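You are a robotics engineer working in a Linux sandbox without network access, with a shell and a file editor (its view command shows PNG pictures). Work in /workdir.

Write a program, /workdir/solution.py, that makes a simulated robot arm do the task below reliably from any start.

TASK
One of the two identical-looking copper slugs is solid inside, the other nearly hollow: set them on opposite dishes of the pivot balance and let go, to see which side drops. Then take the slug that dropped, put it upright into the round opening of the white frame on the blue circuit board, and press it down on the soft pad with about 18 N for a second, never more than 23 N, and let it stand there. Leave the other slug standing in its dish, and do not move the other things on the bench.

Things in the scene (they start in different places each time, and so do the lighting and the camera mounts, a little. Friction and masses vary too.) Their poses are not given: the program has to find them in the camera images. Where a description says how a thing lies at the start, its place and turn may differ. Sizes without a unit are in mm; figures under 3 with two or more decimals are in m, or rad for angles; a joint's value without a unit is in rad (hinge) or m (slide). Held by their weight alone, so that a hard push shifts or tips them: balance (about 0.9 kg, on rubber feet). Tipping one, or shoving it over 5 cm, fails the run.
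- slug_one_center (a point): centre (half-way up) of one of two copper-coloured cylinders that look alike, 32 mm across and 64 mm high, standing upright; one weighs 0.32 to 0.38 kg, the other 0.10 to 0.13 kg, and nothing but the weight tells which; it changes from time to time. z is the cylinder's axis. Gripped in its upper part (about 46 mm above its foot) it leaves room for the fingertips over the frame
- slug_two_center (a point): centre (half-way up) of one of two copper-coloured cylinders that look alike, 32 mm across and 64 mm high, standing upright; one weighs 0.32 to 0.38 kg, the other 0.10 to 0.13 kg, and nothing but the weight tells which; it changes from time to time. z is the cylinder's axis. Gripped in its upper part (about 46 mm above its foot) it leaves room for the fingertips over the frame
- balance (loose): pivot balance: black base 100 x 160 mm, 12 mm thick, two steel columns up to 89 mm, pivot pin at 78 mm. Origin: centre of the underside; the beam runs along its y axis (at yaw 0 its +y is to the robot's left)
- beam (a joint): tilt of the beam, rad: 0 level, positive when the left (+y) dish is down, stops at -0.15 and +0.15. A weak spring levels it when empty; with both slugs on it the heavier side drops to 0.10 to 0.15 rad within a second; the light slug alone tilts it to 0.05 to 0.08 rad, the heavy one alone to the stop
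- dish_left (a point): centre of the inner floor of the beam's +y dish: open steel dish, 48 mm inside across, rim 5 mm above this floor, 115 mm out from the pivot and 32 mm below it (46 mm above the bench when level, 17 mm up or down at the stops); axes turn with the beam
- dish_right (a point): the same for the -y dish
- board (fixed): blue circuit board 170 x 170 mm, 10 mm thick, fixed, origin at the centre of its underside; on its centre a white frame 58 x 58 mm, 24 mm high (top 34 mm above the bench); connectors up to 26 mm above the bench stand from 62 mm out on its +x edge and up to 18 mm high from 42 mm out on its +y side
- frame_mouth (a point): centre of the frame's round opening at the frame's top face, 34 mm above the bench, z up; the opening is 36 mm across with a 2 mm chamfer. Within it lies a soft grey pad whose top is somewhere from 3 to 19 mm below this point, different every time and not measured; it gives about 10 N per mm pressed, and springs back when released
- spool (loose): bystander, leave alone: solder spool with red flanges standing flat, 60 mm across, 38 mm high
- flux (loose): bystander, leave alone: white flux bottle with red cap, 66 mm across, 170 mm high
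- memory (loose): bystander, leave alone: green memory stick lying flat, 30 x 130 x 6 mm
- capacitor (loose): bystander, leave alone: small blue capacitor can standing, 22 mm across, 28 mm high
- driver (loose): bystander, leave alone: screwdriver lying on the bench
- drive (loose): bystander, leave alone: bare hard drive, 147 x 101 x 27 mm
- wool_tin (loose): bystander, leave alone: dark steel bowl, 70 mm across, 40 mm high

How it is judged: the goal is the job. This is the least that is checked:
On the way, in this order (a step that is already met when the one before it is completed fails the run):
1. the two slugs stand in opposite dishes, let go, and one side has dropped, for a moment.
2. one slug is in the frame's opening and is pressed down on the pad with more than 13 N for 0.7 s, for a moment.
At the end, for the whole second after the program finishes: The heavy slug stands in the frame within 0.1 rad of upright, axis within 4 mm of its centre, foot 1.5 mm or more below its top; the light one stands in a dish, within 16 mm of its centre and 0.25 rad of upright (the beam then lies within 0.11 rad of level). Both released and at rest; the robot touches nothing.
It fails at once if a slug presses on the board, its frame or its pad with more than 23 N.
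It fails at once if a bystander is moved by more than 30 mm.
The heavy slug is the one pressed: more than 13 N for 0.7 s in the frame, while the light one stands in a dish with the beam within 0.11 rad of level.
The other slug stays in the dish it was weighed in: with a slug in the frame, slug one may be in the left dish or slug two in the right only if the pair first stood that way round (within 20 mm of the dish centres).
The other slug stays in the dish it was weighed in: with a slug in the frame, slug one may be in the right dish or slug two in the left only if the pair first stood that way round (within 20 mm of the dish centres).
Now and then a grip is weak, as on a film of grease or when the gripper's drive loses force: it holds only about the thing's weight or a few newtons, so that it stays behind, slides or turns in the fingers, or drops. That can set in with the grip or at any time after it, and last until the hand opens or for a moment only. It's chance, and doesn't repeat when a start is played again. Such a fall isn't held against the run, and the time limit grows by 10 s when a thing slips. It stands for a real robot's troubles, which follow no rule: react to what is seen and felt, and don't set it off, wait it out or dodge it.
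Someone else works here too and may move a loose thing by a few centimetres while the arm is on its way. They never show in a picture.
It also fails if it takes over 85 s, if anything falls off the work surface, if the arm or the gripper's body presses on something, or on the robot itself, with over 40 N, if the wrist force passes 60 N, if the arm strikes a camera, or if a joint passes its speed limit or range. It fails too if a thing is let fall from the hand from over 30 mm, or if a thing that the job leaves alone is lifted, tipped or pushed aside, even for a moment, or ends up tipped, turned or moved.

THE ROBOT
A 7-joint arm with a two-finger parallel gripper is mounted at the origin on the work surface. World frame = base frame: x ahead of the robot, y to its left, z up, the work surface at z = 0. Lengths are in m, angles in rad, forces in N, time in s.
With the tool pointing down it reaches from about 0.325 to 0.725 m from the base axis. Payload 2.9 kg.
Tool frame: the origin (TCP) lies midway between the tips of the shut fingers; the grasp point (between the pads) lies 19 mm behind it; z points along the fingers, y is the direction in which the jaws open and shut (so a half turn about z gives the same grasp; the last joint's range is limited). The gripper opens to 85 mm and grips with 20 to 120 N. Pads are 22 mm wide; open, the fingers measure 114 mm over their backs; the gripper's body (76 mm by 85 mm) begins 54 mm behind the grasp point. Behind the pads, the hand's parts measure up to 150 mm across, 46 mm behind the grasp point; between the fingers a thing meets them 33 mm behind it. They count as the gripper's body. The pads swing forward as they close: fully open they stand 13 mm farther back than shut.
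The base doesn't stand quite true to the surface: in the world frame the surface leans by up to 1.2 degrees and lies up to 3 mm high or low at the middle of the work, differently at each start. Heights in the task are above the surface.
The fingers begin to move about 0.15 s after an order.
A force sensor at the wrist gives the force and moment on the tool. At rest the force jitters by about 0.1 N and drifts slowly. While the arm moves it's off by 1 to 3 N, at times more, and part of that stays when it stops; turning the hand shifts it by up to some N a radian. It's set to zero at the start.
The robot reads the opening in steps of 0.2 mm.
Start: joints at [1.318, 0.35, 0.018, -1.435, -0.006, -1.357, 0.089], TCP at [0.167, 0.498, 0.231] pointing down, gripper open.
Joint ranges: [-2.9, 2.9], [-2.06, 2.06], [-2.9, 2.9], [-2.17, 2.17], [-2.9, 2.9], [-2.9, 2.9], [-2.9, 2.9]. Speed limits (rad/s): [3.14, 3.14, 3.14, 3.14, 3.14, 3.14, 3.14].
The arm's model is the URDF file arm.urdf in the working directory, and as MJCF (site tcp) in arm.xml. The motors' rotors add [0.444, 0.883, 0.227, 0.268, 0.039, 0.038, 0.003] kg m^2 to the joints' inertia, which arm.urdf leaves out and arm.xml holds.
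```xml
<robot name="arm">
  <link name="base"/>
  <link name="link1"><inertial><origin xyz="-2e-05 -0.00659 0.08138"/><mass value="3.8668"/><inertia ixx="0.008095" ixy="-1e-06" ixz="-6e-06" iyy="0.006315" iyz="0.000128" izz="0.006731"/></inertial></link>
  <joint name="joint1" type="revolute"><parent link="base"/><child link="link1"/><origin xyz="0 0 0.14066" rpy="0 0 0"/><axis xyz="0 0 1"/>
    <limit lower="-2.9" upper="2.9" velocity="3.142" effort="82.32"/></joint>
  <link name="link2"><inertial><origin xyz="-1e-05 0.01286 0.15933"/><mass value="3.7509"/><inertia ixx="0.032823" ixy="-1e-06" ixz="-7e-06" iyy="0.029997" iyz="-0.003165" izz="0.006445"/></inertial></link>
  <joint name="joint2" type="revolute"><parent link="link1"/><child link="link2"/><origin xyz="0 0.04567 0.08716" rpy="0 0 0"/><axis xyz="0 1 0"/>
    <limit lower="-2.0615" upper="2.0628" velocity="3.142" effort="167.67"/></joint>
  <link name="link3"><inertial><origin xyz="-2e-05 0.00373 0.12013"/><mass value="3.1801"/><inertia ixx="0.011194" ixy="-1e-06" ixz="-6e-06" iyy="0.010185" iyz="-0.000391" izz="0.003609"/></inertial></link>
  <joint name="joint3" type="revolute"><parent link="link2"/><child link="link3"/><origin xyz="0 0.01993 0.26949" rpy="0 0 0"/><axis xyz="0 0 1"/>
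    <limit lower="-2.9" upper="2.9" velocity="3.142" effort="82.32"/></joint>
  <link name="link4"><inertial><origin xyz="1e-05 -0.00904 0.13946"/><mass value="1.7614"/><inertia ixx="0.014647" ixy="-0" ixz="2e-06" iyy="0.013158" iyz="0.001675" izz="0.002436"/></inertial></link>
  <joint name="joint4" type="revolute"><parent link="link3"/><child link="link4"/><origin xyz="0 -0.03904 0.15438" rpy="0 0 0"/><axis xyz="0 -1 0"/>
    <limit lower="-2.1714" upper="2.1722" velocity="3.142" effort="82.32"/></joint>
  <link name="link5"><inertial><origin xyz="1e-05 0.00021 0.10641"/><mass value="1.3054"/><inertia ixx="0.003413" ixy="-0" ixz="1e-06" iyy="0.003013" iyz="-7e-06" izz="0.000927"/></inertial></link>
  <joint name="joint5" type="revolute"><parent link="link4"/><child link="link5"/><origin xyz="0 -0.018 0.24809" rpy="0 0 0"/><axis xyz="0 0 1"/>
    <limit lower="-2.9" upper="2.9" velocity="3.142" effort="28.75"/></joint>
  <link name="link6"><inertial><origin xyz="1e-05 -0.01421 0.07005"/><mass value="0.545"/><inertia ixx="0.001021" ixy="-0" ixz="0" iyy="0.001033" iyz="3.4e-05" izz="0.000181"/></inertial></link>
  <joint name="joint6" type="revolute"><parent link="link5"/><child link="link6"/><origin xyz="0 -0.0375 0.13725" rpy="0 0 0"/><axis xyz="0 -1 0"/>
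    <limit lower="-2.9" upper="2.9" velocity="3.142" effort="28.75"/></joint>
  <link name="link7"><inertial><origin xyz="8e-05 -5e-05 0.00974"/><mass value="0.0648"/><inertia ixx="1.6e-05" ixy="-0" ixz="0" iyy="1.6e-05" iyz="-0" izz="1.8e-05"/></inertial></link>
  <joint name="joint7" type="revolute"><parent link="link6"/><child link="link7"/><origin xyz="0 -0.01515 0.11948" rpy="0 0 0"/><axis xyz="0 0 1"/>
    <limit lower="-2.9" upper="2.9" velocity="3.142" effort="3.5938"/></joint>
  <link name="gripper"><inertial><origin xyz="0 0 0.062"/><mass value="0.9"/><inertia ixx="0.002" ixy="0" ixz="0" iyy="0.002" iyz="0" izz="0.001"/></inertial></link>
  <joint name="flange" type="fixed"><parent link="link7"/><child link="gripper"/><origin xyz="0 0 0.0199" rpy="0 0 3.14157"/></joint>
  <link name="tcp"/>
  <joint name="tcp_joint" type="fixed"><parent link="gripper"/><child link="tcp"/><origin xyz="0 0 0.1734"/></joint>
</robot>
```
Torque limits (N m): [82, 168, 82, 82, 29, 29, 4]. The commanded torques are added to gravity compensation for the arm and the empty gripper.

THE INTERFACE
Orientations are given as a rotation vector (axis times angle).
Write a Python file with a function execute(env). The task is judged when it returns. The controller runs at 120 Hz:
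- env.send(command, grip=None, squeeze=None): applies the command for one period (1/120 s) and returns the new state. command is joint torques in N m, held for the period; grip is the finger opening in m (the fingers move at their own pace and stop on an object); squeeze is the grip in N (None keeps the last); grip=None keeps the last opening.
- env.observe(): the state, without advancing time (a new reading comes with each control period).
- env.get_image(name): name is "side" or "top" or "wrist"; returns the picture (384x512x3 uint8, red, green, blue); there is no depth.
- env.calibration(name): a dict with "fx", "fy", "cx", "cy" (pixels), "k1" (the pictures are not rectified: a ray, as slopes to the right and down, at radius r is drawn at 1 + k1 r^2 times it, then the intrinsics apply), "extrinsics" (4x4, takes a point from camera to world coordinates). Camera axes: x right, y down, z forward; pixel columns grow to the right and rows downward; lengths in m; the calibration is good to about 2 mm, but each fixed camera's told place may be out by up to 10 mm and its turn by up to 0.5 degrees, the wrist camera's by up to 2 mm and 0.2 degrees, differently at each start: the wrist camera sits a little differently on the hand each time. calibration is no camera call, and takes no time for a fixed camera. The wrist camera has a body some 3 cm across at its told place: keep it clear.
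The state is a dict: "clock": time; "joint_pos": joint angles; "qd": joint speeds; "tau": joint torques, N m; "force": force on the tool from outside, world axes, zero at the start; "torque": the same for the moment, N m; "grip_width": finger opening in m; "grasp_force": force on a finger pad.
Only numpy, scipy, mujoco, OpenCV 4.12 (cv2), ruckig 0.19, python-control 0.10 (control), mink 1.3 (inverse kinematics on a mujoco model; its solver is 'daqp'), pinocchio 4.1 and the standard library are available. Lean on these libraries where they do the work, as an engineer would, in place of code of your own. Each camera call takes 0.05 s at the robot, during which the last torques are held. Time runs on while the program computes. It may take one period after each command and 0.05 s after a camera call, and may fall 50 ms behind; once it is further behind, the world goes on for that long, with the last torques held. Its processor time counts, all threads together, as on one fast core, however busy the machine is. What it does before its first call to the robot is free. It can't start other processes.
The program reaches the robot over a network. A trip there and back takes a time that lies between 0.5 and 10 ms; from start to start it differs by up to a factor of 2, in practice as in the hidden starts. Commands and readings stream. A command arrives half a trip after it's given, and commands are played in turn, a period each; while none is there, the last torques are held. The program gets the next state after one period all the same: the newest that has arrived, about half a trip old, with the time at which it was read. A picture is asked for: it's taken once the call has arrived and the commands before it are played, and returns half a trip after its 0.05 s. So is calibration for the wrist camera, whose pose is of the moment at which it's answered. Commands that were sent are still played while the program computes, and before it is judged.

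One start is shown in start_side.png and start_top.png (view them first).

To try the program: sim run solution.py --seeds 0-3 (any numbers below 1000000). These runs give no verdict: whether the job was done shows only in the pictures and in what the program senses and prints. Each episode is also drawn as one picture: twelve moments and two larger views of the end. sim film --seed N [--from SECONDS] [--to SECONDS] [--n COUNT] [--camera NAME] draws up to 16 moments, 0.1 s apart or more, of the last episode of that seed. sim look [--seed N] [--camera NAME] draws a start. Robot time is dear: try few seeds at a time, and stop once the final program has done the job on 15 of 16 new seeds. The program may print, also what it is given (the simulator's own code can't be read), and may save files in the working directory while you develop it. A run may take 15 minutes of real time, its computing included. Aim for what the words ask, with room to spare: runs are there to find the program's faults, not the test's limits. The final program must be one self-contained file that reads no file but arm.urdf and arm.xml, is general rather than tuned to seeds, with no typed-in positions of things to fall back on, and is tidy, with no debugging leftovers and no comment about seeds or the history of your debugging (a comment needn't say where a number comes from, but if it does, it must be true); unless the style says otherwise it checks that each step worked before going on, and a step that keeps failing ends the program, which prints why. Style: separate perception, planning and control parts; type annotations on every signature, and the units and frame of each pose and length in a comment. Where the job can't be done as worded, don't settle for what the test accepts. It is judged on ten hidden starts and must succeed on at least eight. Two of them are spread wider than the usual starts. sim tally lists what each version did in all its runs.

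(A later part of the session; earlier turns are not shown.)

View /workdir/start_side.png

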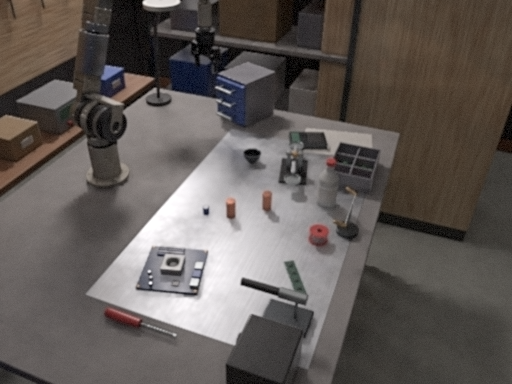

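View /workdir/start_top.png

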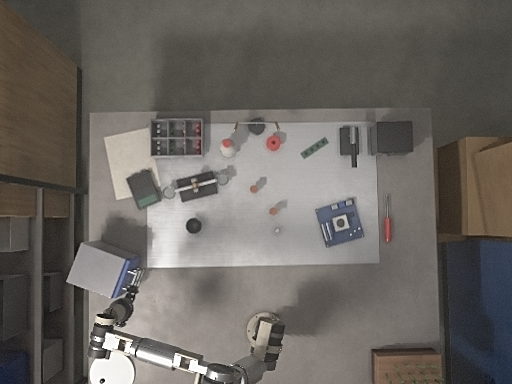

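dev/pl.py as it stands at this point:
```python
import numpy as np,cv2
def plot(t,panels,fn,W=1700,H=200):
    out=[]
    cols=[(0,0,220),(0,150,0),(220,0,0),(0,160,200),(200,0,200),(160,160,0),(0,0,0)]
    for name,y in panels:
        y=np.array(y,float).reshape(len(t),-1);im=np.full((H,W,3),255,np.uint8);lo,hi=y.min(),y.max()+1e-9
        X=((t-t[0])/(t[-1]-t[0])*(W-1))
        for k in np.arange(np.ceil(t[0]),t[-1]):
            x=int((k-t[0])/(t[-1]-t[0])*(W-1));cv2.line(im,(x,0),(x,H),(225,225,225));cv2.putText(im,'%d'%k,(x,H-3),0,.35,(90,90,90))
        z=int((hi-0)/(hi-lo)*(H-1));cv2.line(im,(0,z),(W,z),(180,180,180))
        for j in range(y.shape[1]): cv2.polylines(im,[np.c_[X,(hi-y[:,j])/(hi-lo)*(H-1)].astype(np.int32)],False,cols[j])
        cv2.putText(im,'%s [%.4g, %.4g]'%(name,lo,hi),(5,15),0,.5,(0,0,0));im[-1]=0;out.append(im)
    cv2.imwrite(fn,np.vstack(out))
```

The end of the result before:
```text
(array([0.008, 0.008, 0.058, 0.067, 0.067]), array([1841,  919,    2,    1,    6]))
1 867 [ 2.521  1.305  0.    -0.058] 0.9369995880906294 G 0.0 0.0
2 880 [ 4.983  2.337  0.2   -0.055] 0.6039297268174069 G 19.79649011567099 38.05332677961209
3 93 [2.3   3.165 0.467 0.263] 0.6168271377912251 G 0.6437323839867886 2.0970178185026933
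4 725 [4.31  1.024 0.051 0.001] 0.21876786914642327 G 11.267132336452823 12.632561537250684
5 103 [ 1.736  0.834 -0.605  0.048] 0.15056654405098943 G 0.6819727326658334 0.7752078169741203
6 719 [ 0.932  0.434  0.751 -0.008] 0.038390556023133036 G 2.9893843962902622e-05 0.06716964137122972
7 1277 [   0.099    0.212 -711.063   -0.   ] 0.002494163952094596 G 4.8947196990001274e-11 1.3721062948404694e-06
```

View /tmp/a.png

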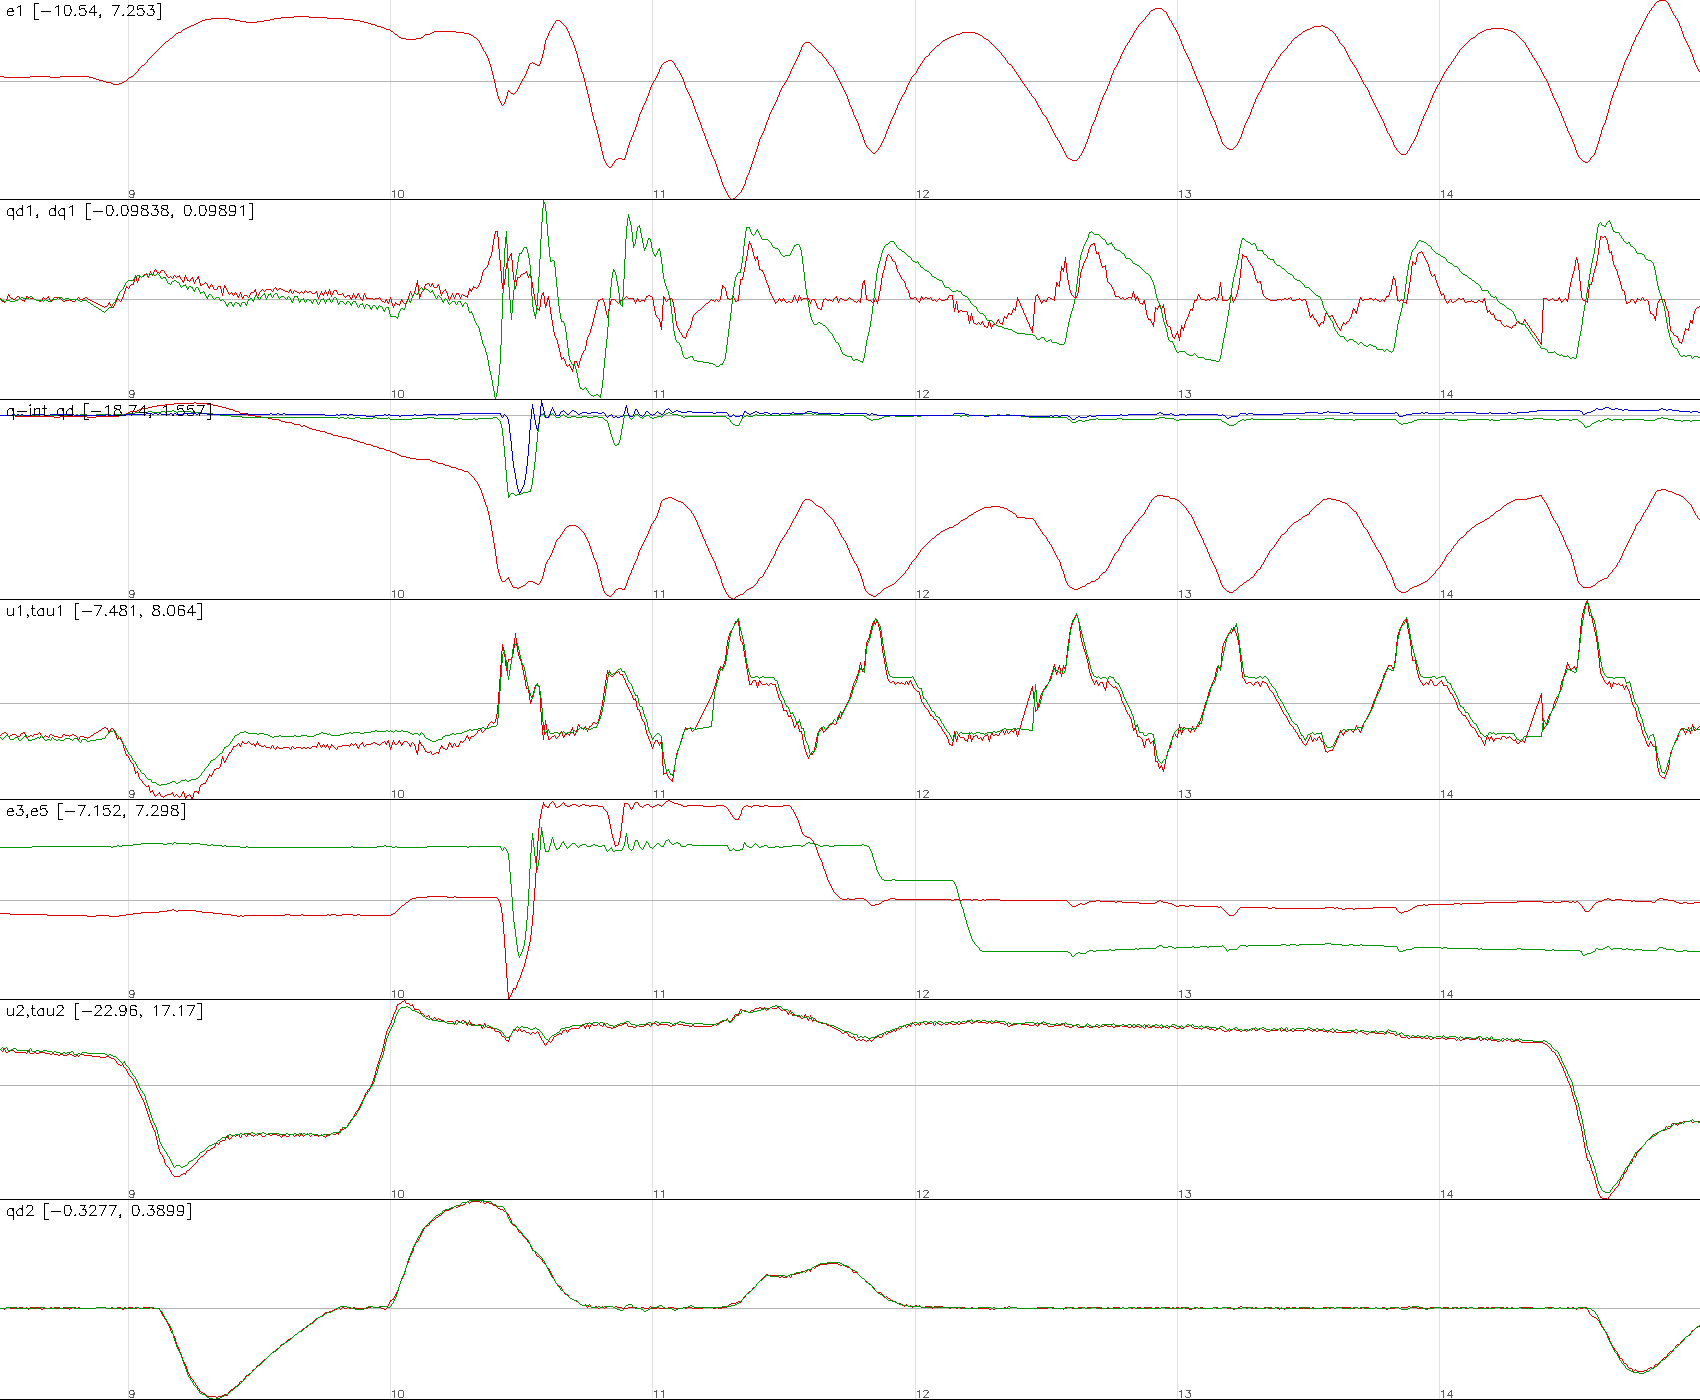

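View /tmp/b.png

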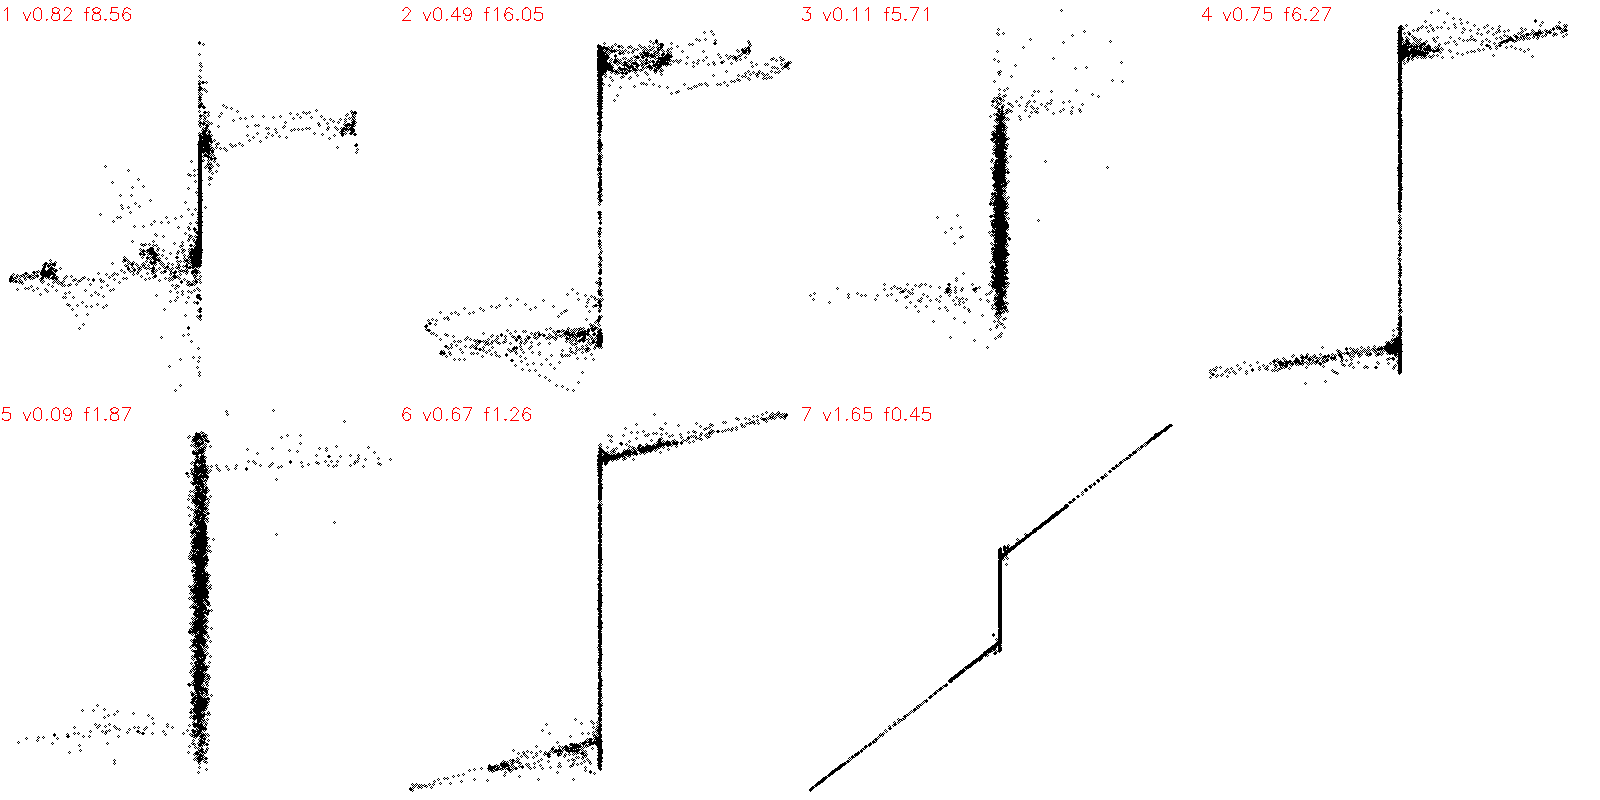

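```bash
cd /workdir; cat > dev/id2.py <<'E'
import sys;sys.path.insert(0,'dev')
from pl import *;import pickle,mujoco
np.set_printoptions(precision=4,suppress=True,linewidth=150)
L,P=pickle.load(open('data/p1.pkl','rb'))
g=lambda k:np.array([l[k] for l in L])
t=g('clock');q=g('joint_pos');qd=g('qd');u=g('u');tau=g('tau');qr=g('qr')
m=mujoco.MjModel.from_xml_path('arm.xml');d=mujoco.MjData(m);arm=m.dof_armature.copy();m.dof_armature[:]=0
from scipy.signal import savgol_filter as sg
Y=[]
for i in range(len(t)):
    d.qpos[:]=q[i];d.qvel[:]=0;d.qacc[:]=0;c=[]
    for e in np.eye(3):
        m.opt.gravity[:]=e;mujoco.mj_inverse(m,d);c.append(d.qfrc_inverse.copy())
    Y.append(np.array(c).T)
Y=np.array(Y)
# delay of tau wrt u
for sh in range(0,5):
    r=tau-np.roll(u,sh,0)+9.81*Y[:,:,2];k=(t>18)&(t<23);print(sh,r[k].std(0),r[k].mean(0))
r=tau-np.roll(u,2,0)+9.81*Y[:,:,2]
plot(t,[('r%d'%j,np.clip(r[:,j],-2,2)) for j in range(7)],'/tmp/a.png')
qm=sg(qd,9,2,deriv=1,delta=1/120,axis=0)
for j in range(7):
    A=np.c_[Y[:,j,0],Y[:,j,1],Y[:,j,2],qd[:,j],qm[:,j],np.roll(u,2,0)[:,j],np.ones(len(t))];x=np.linalg.lstsq(A,r[:,j],rcond=1e-4)[0];print(j,x,np.std(A@x-r[:,j]))
v=sg(q,7,2,deriv=1,delta=1/120,axis=0);a=sg(q,7,2,deriv=2,delta=1/120,axis=0)
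m.opt.gravity[:]=[0,0,-9.81];TL=[]
for i in range(len(t)):
    d.qpos[:]=q[i];d.qvel[:]=v[i];d.qacc[:]=a[i];mujoco.mj_inverse(m,d);TL.append(d.qfrc_inverse.copy())
TL=np.array(TL)
th=np.vstack([np.zeros(7),np.cumsum((qd[1:]+qd[:-1])/2*np.diff(t)[:,None],0)]);de=(th-q+q[0])*1e3
k=(t>0)
plot(t,[('delta%d'%j,de[:,j]) for j in range(7)]+[('TL1',np.clip(TL[:,0],-6,6))],'/tmp/b.png')
k=(t>12.5)&(t<14.3)
print(np.c_[de[k,0],TL[k,0],(qd-v)[k,0]][::3])
print('q noise',np.diff(q[(t>22)],axis=0).std(0)/2**.5)
E
python dev/id2.py
```

View /tmp/a.png

View /tmp/b.png

```text
0 [0.1748 0.3021 0.0959 0.1231 0.0205 0.0275 0.0096] [-0.1684  0.4383 -0.001   0.1041 -0.0128  0.0427 -0.0004]
1 [0.0106 0.1147 0.0096 0.0581 0.014  0.0246 0.0096] [-0.1714  0.3996 -0.0028  0.1213 -0.0111  0.0394 -0.0004]
2 [0.1749 0.3151 0.0958 0.134  0.0248 0.0316 0.0096] [-0.1745  0.3606 -0.0044  0.1383 -0.0095  0.0361 -0.0004]
3 [0.1783 0.4279 0.0968 0.1863 0.0307 0.0389 0.0096] [-0.1772  0.3214 -0.0061  0.1557 -0.0079  0.0329 -0.0004]
4 [0.178  0.5733 0.099  0.2511 0.038  0.0486 0.0096] [-0.1802  0.2825 -0.0078  0.1731 -0.0063  0.0296 -0.0003]
0 [-0.18   -0.0215 -0.     -1.529  -0.4805 -0.0105 -0.0294] 0.47618339064569776
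1 [-0.2458  0.0712 -0.402  -2.271  -0.5401  0.0067  1.2162] 0.5339162186286395
2 [-0.1892 -0.0681 -0.3947 -4.4342 -0.2404 -0.0002 -0.0024] 0.20189615990608337
3 [-0.1732  0.0215  0.4642 -1.0336 -0.1527  0.0032  0.5665] 0.23231365887658897
4 [-0.1631 -0.0879  1.3107 -1.3287 -0.0554  0.0013 -0.113 ] 0.055140910543576796
5 [-0.2289 -0.0116  8.0432 -0.4604 -0.0245 -0.0028 -0.0138] 0.04717501358402819
6 [-0.      0.     -0.     -0.2064 -0.0007 -0.0022  0.0001] 0.01066963703961937
[[22.9129 -0.1937  0.0425]
 [23.9629 -0.2119  0.0418]
 [25.4231 -0.0965  0.0758]
 [27.2881  1.6839  0.0508]
 [27.8146  3.3317  0.    ]
 [27.5308  2.4619 -0.0119]
 [27.0972  0.795  -0.0162]
 [26.7551 -0.2052 -0.0096]
 [26.2959 -0.4159 -0.0241]
 [25.6056 -0.3138 -0.0391]
 [24.5794 -0.367  -0.0426]
 [23.4411 -0.3194 -0.0464]
 [22.3451 -0.4508 -0.0407]
 [21.4387 -0.3408 -0.0289]
 [20.6181 -0.4301 -0.0345]
 [19.7864 -0.3652 -0.0397]
 [18.6984 -1.0781 -0.0414]
 [18.2997 -2.0838 -0.0004]
 [18.4351 -1.7035  0.0059]
 [18.7283 -0.6759  0.008 ]
 [19.0474 -0.1289  0.0102]
 [19.5913 -0.231   0.03  ]
 [20.5955 -0.0566  0.0437]
 [21.9203 -0.2296  0.0614]
 [23.3895 -0.0634  0.0578]
 [24.8772 -0.0889  0.061 ]
 [26.4122  0.3289  0.0591]
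 [27.8221  2.9188  0.0306]
 [28.1593  3.9682 -0.0019]
 [27.5756  1.8597 -0.03  ]
 [26.986  -0.0271 -0.0147]
 [26.534  -0.3784 -0.0217]
 [25.836  -0.3556 -0.0336]
 [24.9416 -0.4565 -0.0419]
 [23.9097 -0.3693 -0.0406]
 [22.9412 -0.4182 -0.0351]
 [22.1172 -0.4242 -0.029 ]
 [21.4634 -0.3449 -0.0232]
 [20.891  -0.3634 -0.0203]
 [20.4418 -0.4064 -0.0149]
 [19.9908 -0.3397 -0.027 ]
 [19.3801 -0.4113 -0.0246]
 [18.7576 -0.9391 -0.0179]
 [18.6794 -1.1872  0.0022]
 [18.8302 -0.8297  0.0062]
 [19.0301 -0.1716  0.0153]
 [19.4614 -0.0961  0.0191]
 [20.0954 -0.1124  0.0282]
 [21.0872 -0.1797  0.0434]
 [22.253   0.0013  0.0471]
 [23.4019 -0.1968  0.0482]
 [24.6013 -0.0211  0.0495]
 [25.8745 -0.0368  0.0536]
 [27.5341  1.4789  0.0573]
 [28.1782  3.5493  0.0067]
 [27.8679  2.5492 -0.0205]
 [27.4032  0.7136 -0.0172]
 [27.0828 -0.1896 -0.0096]
 [26.7127 -0.4337 -0.0186]
 [26.0839 -0.4096 -0.0236]
 [25.3087 -0.3217 -0.0387]
 [24.3179 -0.4175 -0.0416]
 [23.4041 -0.3421 -0.0354]
 [22.6221 -0.4226 -0.0273]
 [21.973  -0.4109 -0.0242]
 [21.4332 -0.2904 -0.021 ]
 [20.9941 -0.4062 -0.0141]
 [20.6753 -0.3998 -0.0204]
 [20.243  -0.3501 -0.0166]
 [19.7489 -0.4417 -0.0181]
 [19.2496 -0.3871 -0.0182]
 [18.8343 -0.5466 -0.0112]]
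q noise [0.     0.     0.     0.     0.0001 0.     0.    ]
```

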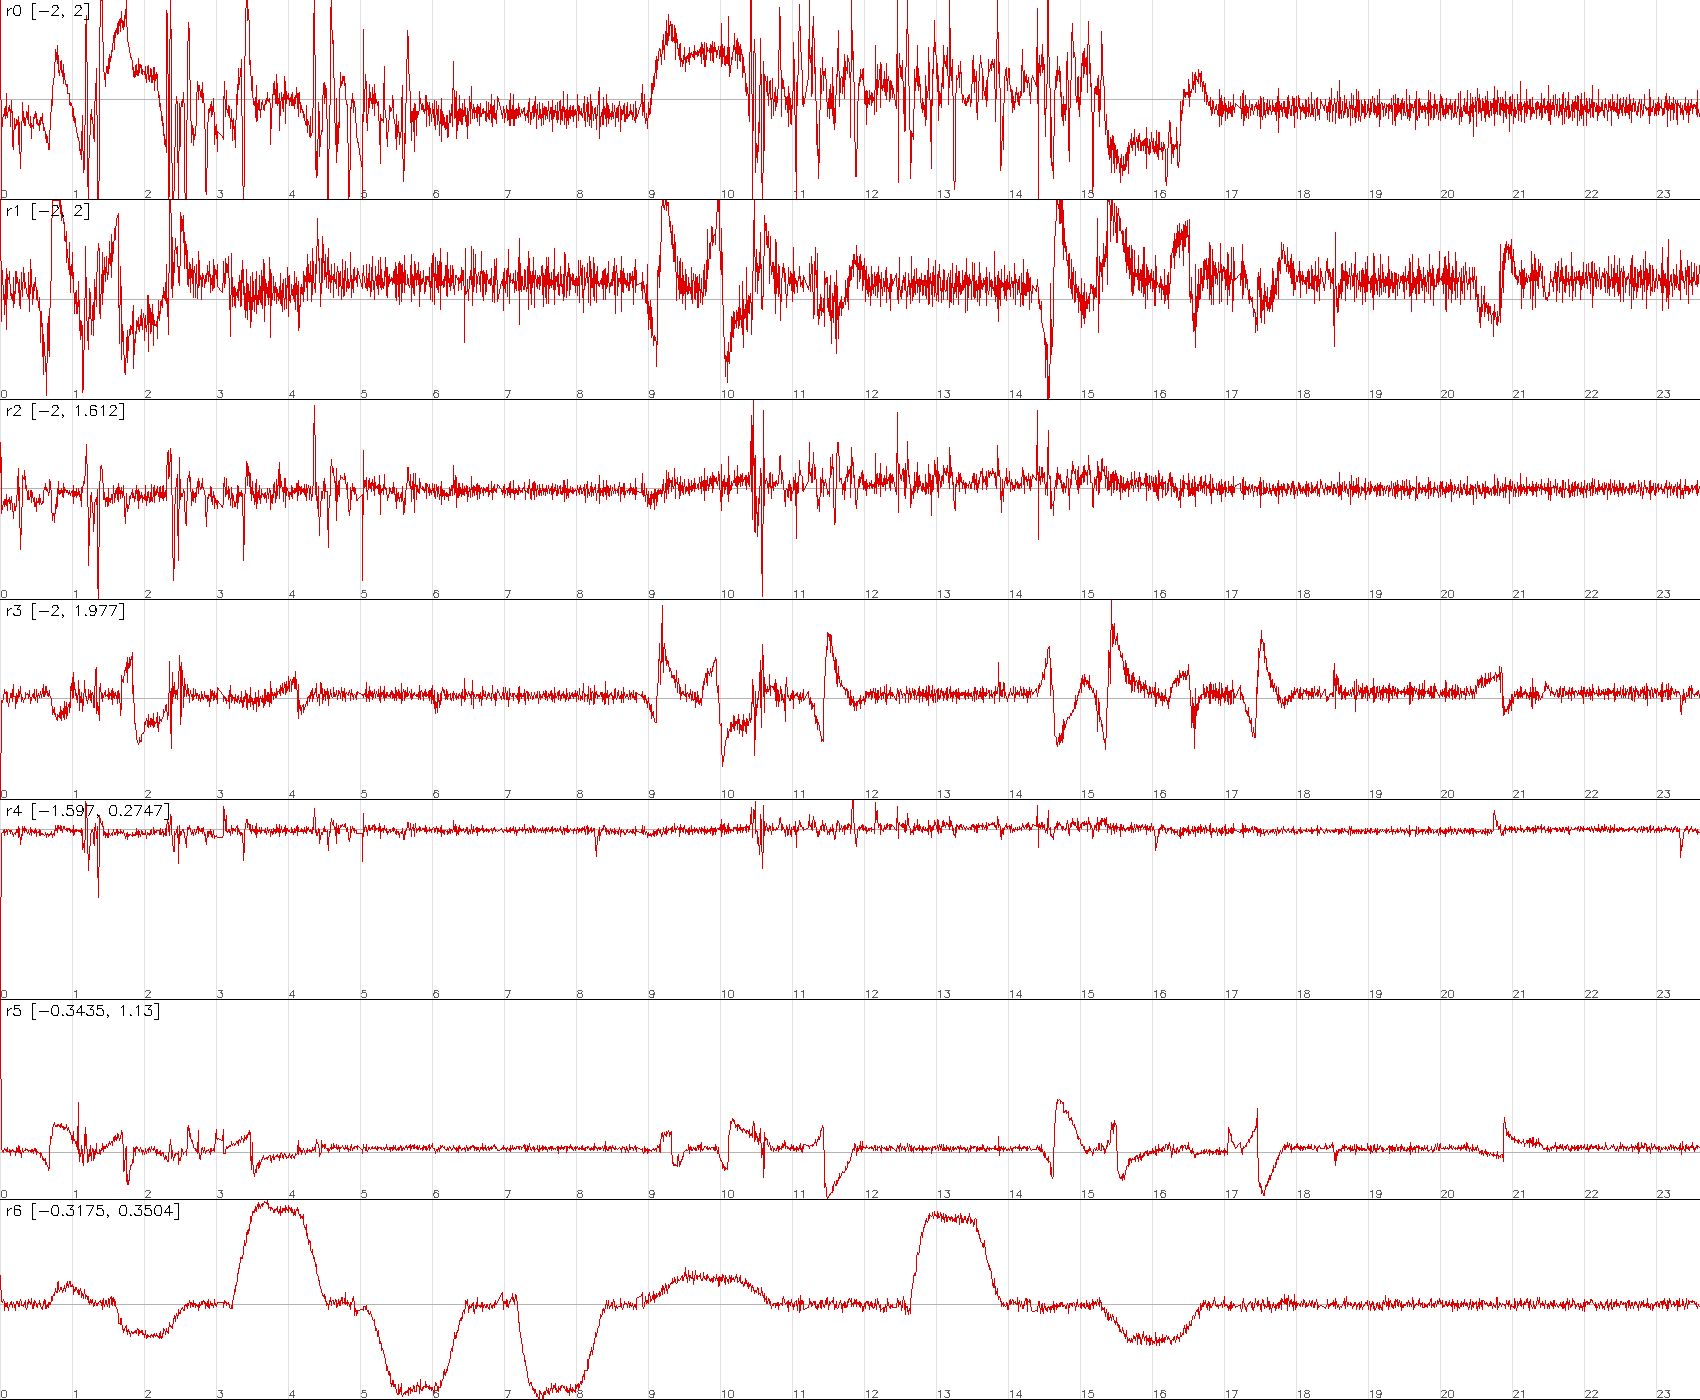

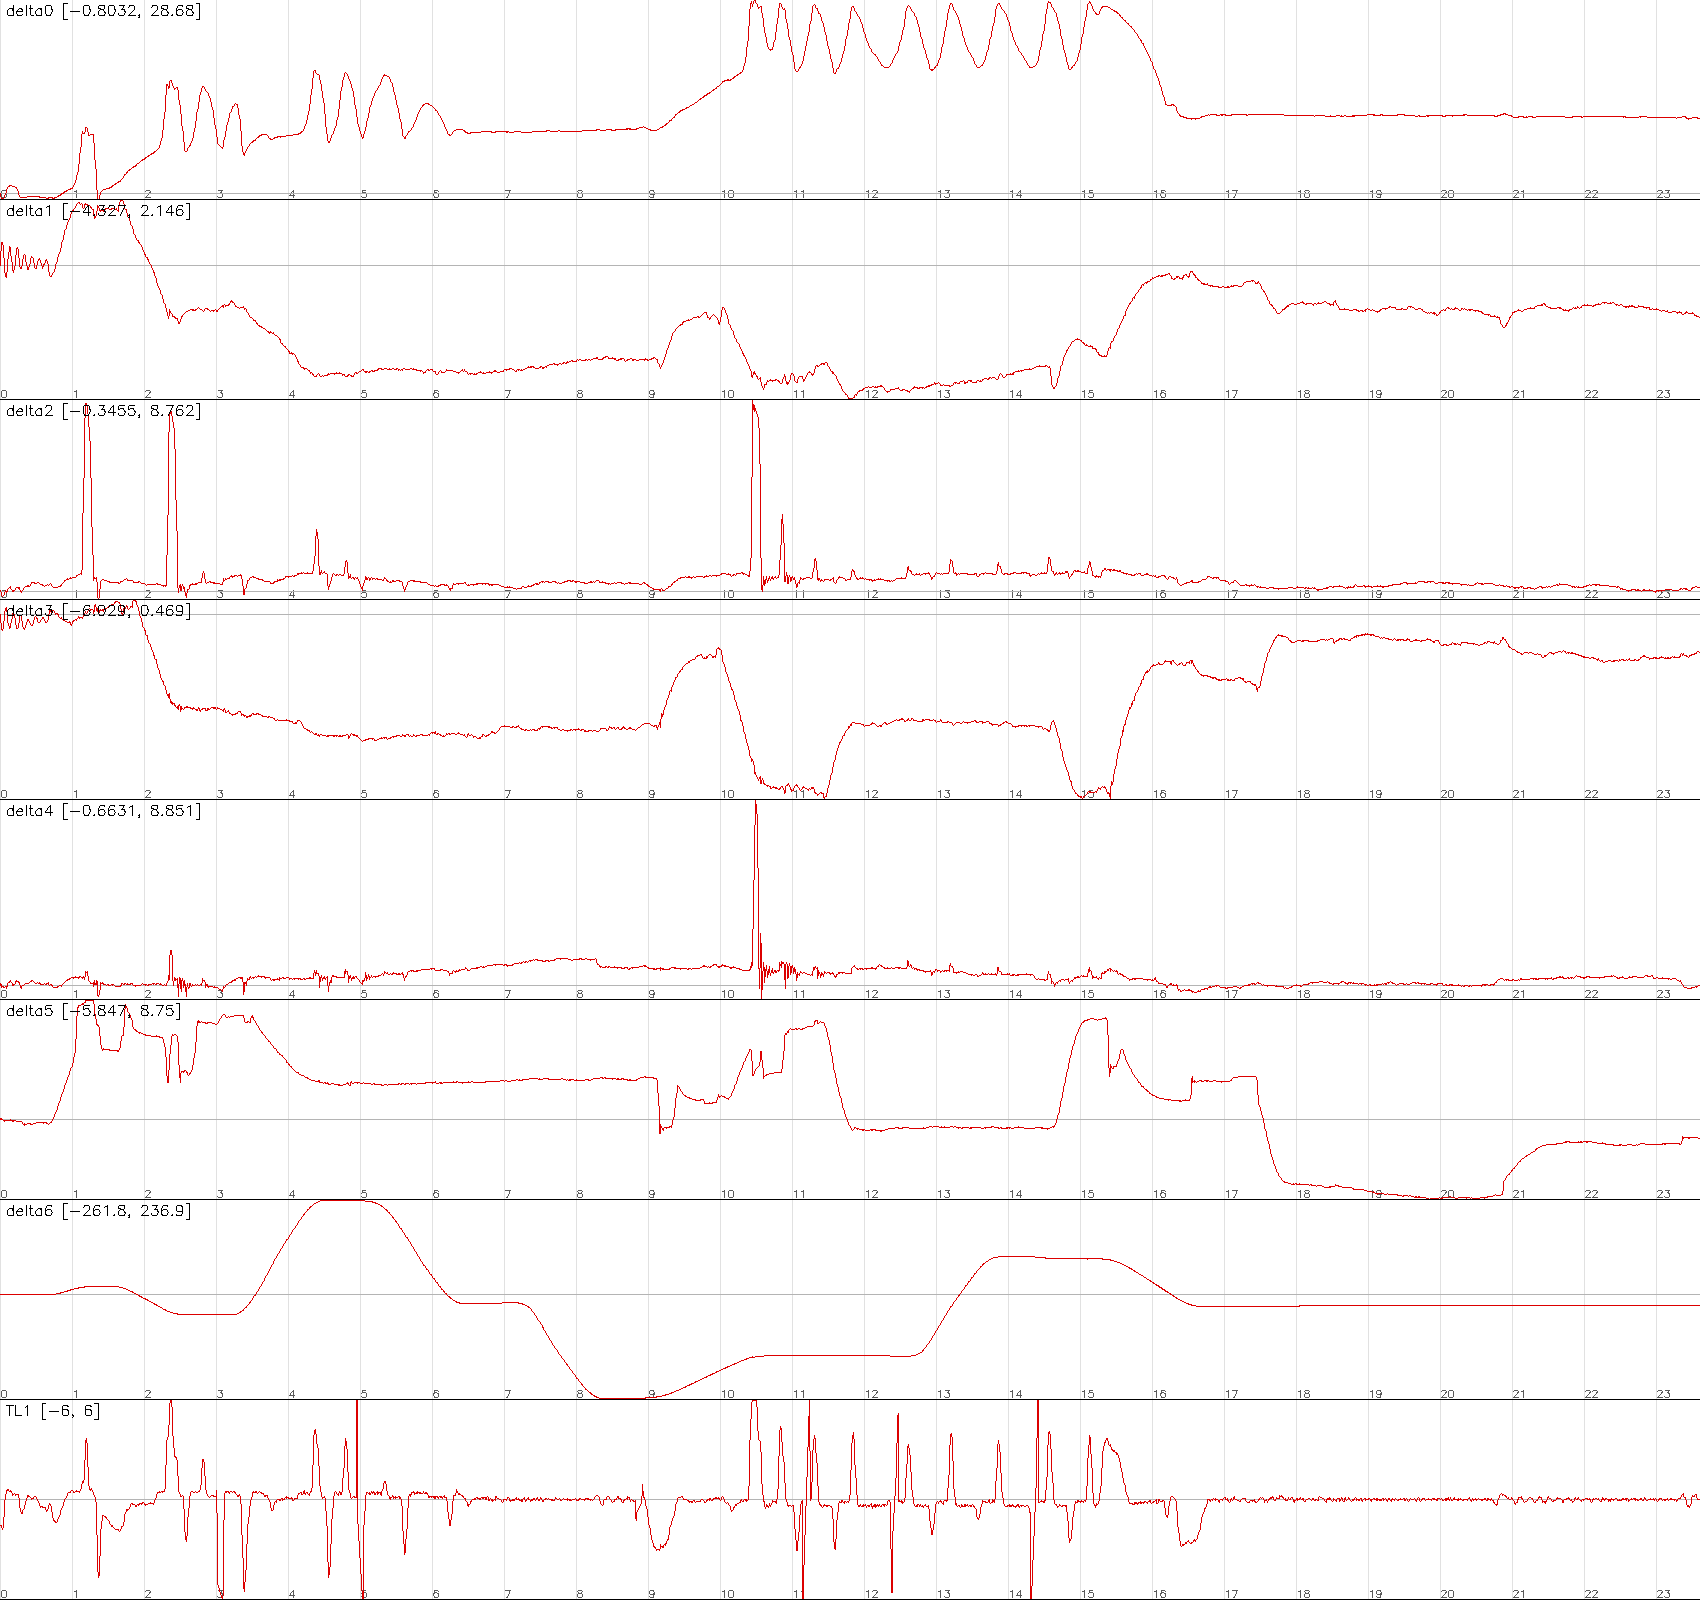

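```bash
cd /workdir; cat > dev/tune.py <<'E'
import numpy as np,mujoco,ruckig,sys,pickle
np.set_printoptions(precision=3,suppress=True,linewidth=170)
rng=np.random.default_rng(int(sys.argv[1]))
m=mujoco.MjModel.from_xml_path('arm.xml');d=mujoco.MjData(m);Jm=m.dof_armature.copy();m.dof_armature[:]=0
L,P=pickle.load(open('data/p1.pkl','rb'));Q=np.array([l['joint_pos'] for l in L])
DT=1/120;SUB=8;h=DT/SUB;NT=400
C0=np.array([82.3,167.7,82.3,82.3,28.75,28.75,3.59])*.03;VIS=np.array([1.4,2.4,1.4,1.1,.5,.45,.2])
def prof(Ld,v,a):
    i=ruckig.InputParameter(1);i.target_position=[Ld];i.max_velocity=[v];i.max_acceleration=[a];i.max_jerk=[a*4]
    tr=ruckig.Trajectory(1);ruckig.Ruckig(1).calculate(i,tr)
    return np.array([np.ravel(tr.at_time(min(max(t-.1,0),tr.duration))) for t in np.arange(NT)*DT])/Ld,tr.duration+.1
def scen(S):
    o={k:[] for k in 'M G C ref T K b dl fs fl rot'.split()}
    for s in range(S):
        q=Q[rng.integers(250,len(Q))].copy()
        if s%4==0: q[[1,3,5]]=[.05,-1.85,-1.24]
        m.opt.gravity[:]=[*rng.uniform(-.15,.15,2),-9.81];d.qpos[:]=q;mujoco.mj_forward(m,d)
        M=np.zeros((7,7))
        for j in range(7):
            r=np.zeros(7);mujoco.mj_mulM(m,d,r,np.eye(7)[j]);M[j]=r
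        Ld,v=[(.3,.4),(.12,.3),(.01,.1),(.03,.02),(.003,.05)][s%5];f,T=prof(Ld,v,1.0)
        J=np.zeros((6,7));mujoco.mj_jacSite(m,d,J[:3],J[3:],0);x=rng.normal(size=3);x/=np.linalg.norm(x)
        if s%5==3 or s%10==1: x=np.array([0,0,-1.])
        dq=np.zeros(7);k=[0,1,3,4,5,6];dq[k]=np.linalg.solve(J[:,k],np.r_[x*Ld,rng.normal(size=3)*Ld*[.3,.3,2]*(abs(x[2])<1)]);dq[2]=0.002*rng.normal()
        o['M'].append(M+np.eye(7)*1e-3);o['G'].append(d.qfrc_bias.copy());o['ref'].append(f[:,:,None]*dq);o['T'].append(T)
        o['K'].append(np.array([4500,10000,4500,5500,1500,1200,100])*rng.uniform(.7,1.4));o['b'].append(np.full(7,rng.uniform(.003,.0045)))
        o['dl'].append([2,5,8,11][s%4 if s%8<4 else 3-s%4]);o['fs'].append(rng.uniform(.8,1.2,7));o['fl'].append(C0*rng.uniform(.03,.06))
    return {k:np.array(v) for k,v in o.items()}
def sim(X,sc,trace=False):
    Kp,Kd,Kl,leak,lam,v0,Ki,ff=[X[:,None,i] for i in range(8)]
    S=len(sc['T']);sh=(len(X),S,7);Mi=np.linalg.inv(sc['M']);G=sc['G'];K=sc['K'];b=sc['b']
    q=np.zeros(sh)+rng.normal(size=(S,7))*1e-3;v=np.zeros(sh);th=q+np.sign(G)*b+G/K;w=np.zeros(sh);I=np.zeros(sh);de=np.zeros(sh);qp=q.copy();up=np.zeros(sh)
    cost=np.zeros((len(X),7));Md=np.einsum('sii->si',sc['M']);Mt=sc['M']+np.diag(Jm);tr=[];vl=np.zeros(sh);uq=[np.zeros(sh)]*3;Kc=K*0.002;fl=sc['fl']
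    for t in range(NT):
        qr,vr,ar=sc['ref'][:,t].transpose(1,0,2)
        qm=q+rng.normal(size=(S,7))*2e-5;wm=w+rng.normal(size=(S,7))*.002
        vl=(qm-qp)/DT;qp=qm
        de=np.clip((de+(wm-vl)*DT)*(1-np.minimum(DT*leak,1)),-.008,.008)
        e=qr-qm;em=e-de;Fc=(C0+.2*abs(G))
        I=np.clip(I+Ki*Kp*DT*(e-np.clip(e,-2e-4,2e-4)),-.5*Fc,.5*Fc)
        vn=vr+ar*.015
        u=np.einsum('sij,sj->si',Mt,ar)+Kp*em+Kd*(vr-wm)+Kl*(vr-ar*DT/2-vl)+VIS*vr+ff*Fc*np.clip((vn+lam*em)/v0,-1,1)+I
        uq=[u]+uq[:2]
        done=(t*DT>sc['T']+.2)[:,None];slow=(abs(vr).max(1)<.1)[:,None]
        cost+=(np.minimum(abs(qr-q),.05)**2*(done*1.+.25*slow+.05)*1e6+done*(v*40)**2+((u-up)/C0)**2*.5).mean(1);up=u
        if trace: tr.append((qr-q)[0])
        for k in range(SUB):
            dl=sc['dl'][:,None];ua=np.where(k>=dl,uq[0],np.where(k+SUB>=dl,uq[1],uq[2]))
            x=th-q;pen=x-np.clip(x,-b,b);ts=K*pen+(pen!=0)*np.minimum(Kc,.3*Md/h*[1,1,.2,.5,.3,.3,.1])*(w-v)
            w=(w+h*(ua+G-ts)/Jm)/(1+h*VIS/Jm);f=h*sc['fs']*(C0+.2*abs(ts))/Jm;w=w-np.clip(w,-f,f);th=th+h*w
            v=v+h*np.einsum('sij,psj->psi',Mi,ts-G-fl*np.clip(v/np.maximum(.002,fl*h*np.einsum('sii->si',Mi)*1.5),-1,1),optimize=False);q=q+h*v
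    return (np.nan_to_num(cost/NT,nan=1e9),np.array(tr)) if trace else np.nan_to_num(cost/NT,nan=1e9)
X0=np.array([[700,2000,400,800,80,70,5],[25,70,14,25,2.2,2.2,.1],[10,10,3,5,.3,.3,.01],[4,20,10,20,10,10,30],[5]*7,[.01]*7,[2]*7,[.8]*7],float)
if __name__=='__main__':
    mu=np.log(X0);sg=np.full(mu.shape,.45);sg[7]=.1
    for it in range(45):
        sc=scen(20);Z=mu+sg*rng.normal(size=(48,8,7));Z[0]=mu;Z[:,7]=np.minimum(Z[:,7],0)
        c=sim(np.exp(Z),sc)
        if it%5==0: print(it,c[0],flush=True)
        for j in range(7):
            el=Z[np.argsort(c[:,j])[:12],:,j];sg[:,j]=np.maximum(.8*sg[:,j]+.2*np.sqrt(((el-mu[:,j])**2).mean(0)),.08);mu[:,j]=.4*mu[:,j]+.6*el.mean(0)
    print(np.exp(mu));np.save('data/g%s.npy'%sys.argv[1],np.exp(mu))
E
export OMP_NUM_THREADS=1; time (for i in 1 2 3; do python dev/tune.py $i > /tmp/t$i.txt 2>&1 & done; wait); cat /tmp/t?.txt
```

```text
0 [1.14  0.496 0.676 0.44  0.902 1.54  2.111]
5 [0.515 0.09  0.441 0.062 0.107 0.517 0.283]
10 [0.557 0.054 0.266 0.046 0.038 0.496 0.156]
15 [1.367e+15 2.970e+13 1.901e+15 5.574e+13 1.884e+14 6.793e+12 8.302e+12]
20 [1.045 0.04  0.229 0.048 0.033 0.625 0.148]
25 [0.879 0.044 0.145 0.041 0.041 0.444 0.124]
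30 [0.999 0.048 0.353 0.054 0.027 0.822 0.174]
35 [0.453 0.042 0.12  0.044 0.022 0.417 0.177]
40 [0.336 0.043 0.164 0.045 0.034 0.484 0.146]
[[ 718.296 2959.254  570.652  985.893  227.451  163.927   16.62 ]
 [  13.655   30.328   11.81    19.704    3.649    1.343    0.112]
 [  25.889   27.984    7.304    6.578    0.23     1.652    0.053]
 [   4.292    7.47    48.174   10.992    6.592   11.469   18.542]
 [  19.717   14.645   16.32    11.477   15.564   11.183   20.825]
 [   0.003    0.004    0.003    0.003    0.003    0.004    0.005]
 [   5.087    6.713    1.895    7.525   18.627    2.81     3.248]
 [   0.833    0.905    0.907    0.951    0.834    0.882    0.977]]
0 [1.248 0.614 0.743 0.484 0.947 1.368 1.783]
5 [0.942 0.068 0.249 0.073 0.161 0.878 0.594]
10 [0.964 0.049 0.329 0.051 0.031 0.535 0.132]
15 [1.396 0.041 1.088 0.044 0.032 0.543 0.129]
20 [0.879 0.057 0.283 0.051 0.04  0.587 0.107]
25 [0.731 0.039 0.131 0.044 0.027 0.428 0.123]
30 [0.457 0.047 0.14  0.04  0.024 0.425 0.096]
35 [0.433 0.038 0.181 0.039 0.028 0.814 0.149]
40 [0.42  0.047 0.244 0.05  0.025 0.411 0.146]
[[ 525.608 2828.196  631.569 1049.472  210.217  137.686   14.622]
 [  13.96    36.921   13.713   20.371    3.313    1.905    0.14 ]
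 [  32.123   27.841    3.587    5.146    0.291    0.848    0.016]
 [   9.419    6.249    5.504   12.191    7.211   12.196   17.847]
 [  20.297   12.359   23.922   12.849   15.917   14.174   19.108]
 [   0.003    0.004    0.005    0.004    0.003    0.005    0.004]
 [   1.674    6.984    9.737    6.605   17.932    2.93     2.797]
 [   0.879    0.967    0.731    0.919    0.813    0.938    0.968]]
0 [0.862 0.575 1.012 0.697 0.632 1.831 2.077]
5 [1.354 0.123 0.261 0.093 0.141 0.636 0.325]
10 [0.583 0.056 0.216 0.043 0.062 0.727 0.14 ]
15 [1.593 0.046 1.508 0.048 0.035 0.583 0.19 ]
20 [0.753 0.047 0.183 0.045 0.036 0.534 0.174]
25 [1.235 0.046 1.432 0.047 0.045 1.211 0.154]
30 [0.985 0.044 0.172 0.038 0.029 0.605 0.144]
35 [0.546 0.051 0.396 0.055 0.027 0.464 0.173]
40 [0.386 0.059 0.138 0.156 0.046 1.261 0.154]
[[ 864.331 2861.3    737.377 1049.28   223.452  186.048   17.398]
 [  11.574   43.226   16.149   20.364    4.093    2.693    0.134]
 [  27.501   34.247    4.646    4.404    0.319    0.277    0.013]
 [   4.053    7.051    5.946    9.166   11.633    7.521   19.195]
 [  11.568   13.349   12.639   20.198   15.698   23.287   20.448]
 [   0.002    0.004    0.003    0.006    0.003    0.006    0.005]
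 [   4.905    9.856   34.15     6.428   10.731    4.218    2.931]
 [   0.807    0.885    0.734    0.954    0.881    0.769    0.942]]

real	1m4.384s
user	3m11.547s
sys	0m0.212s
```

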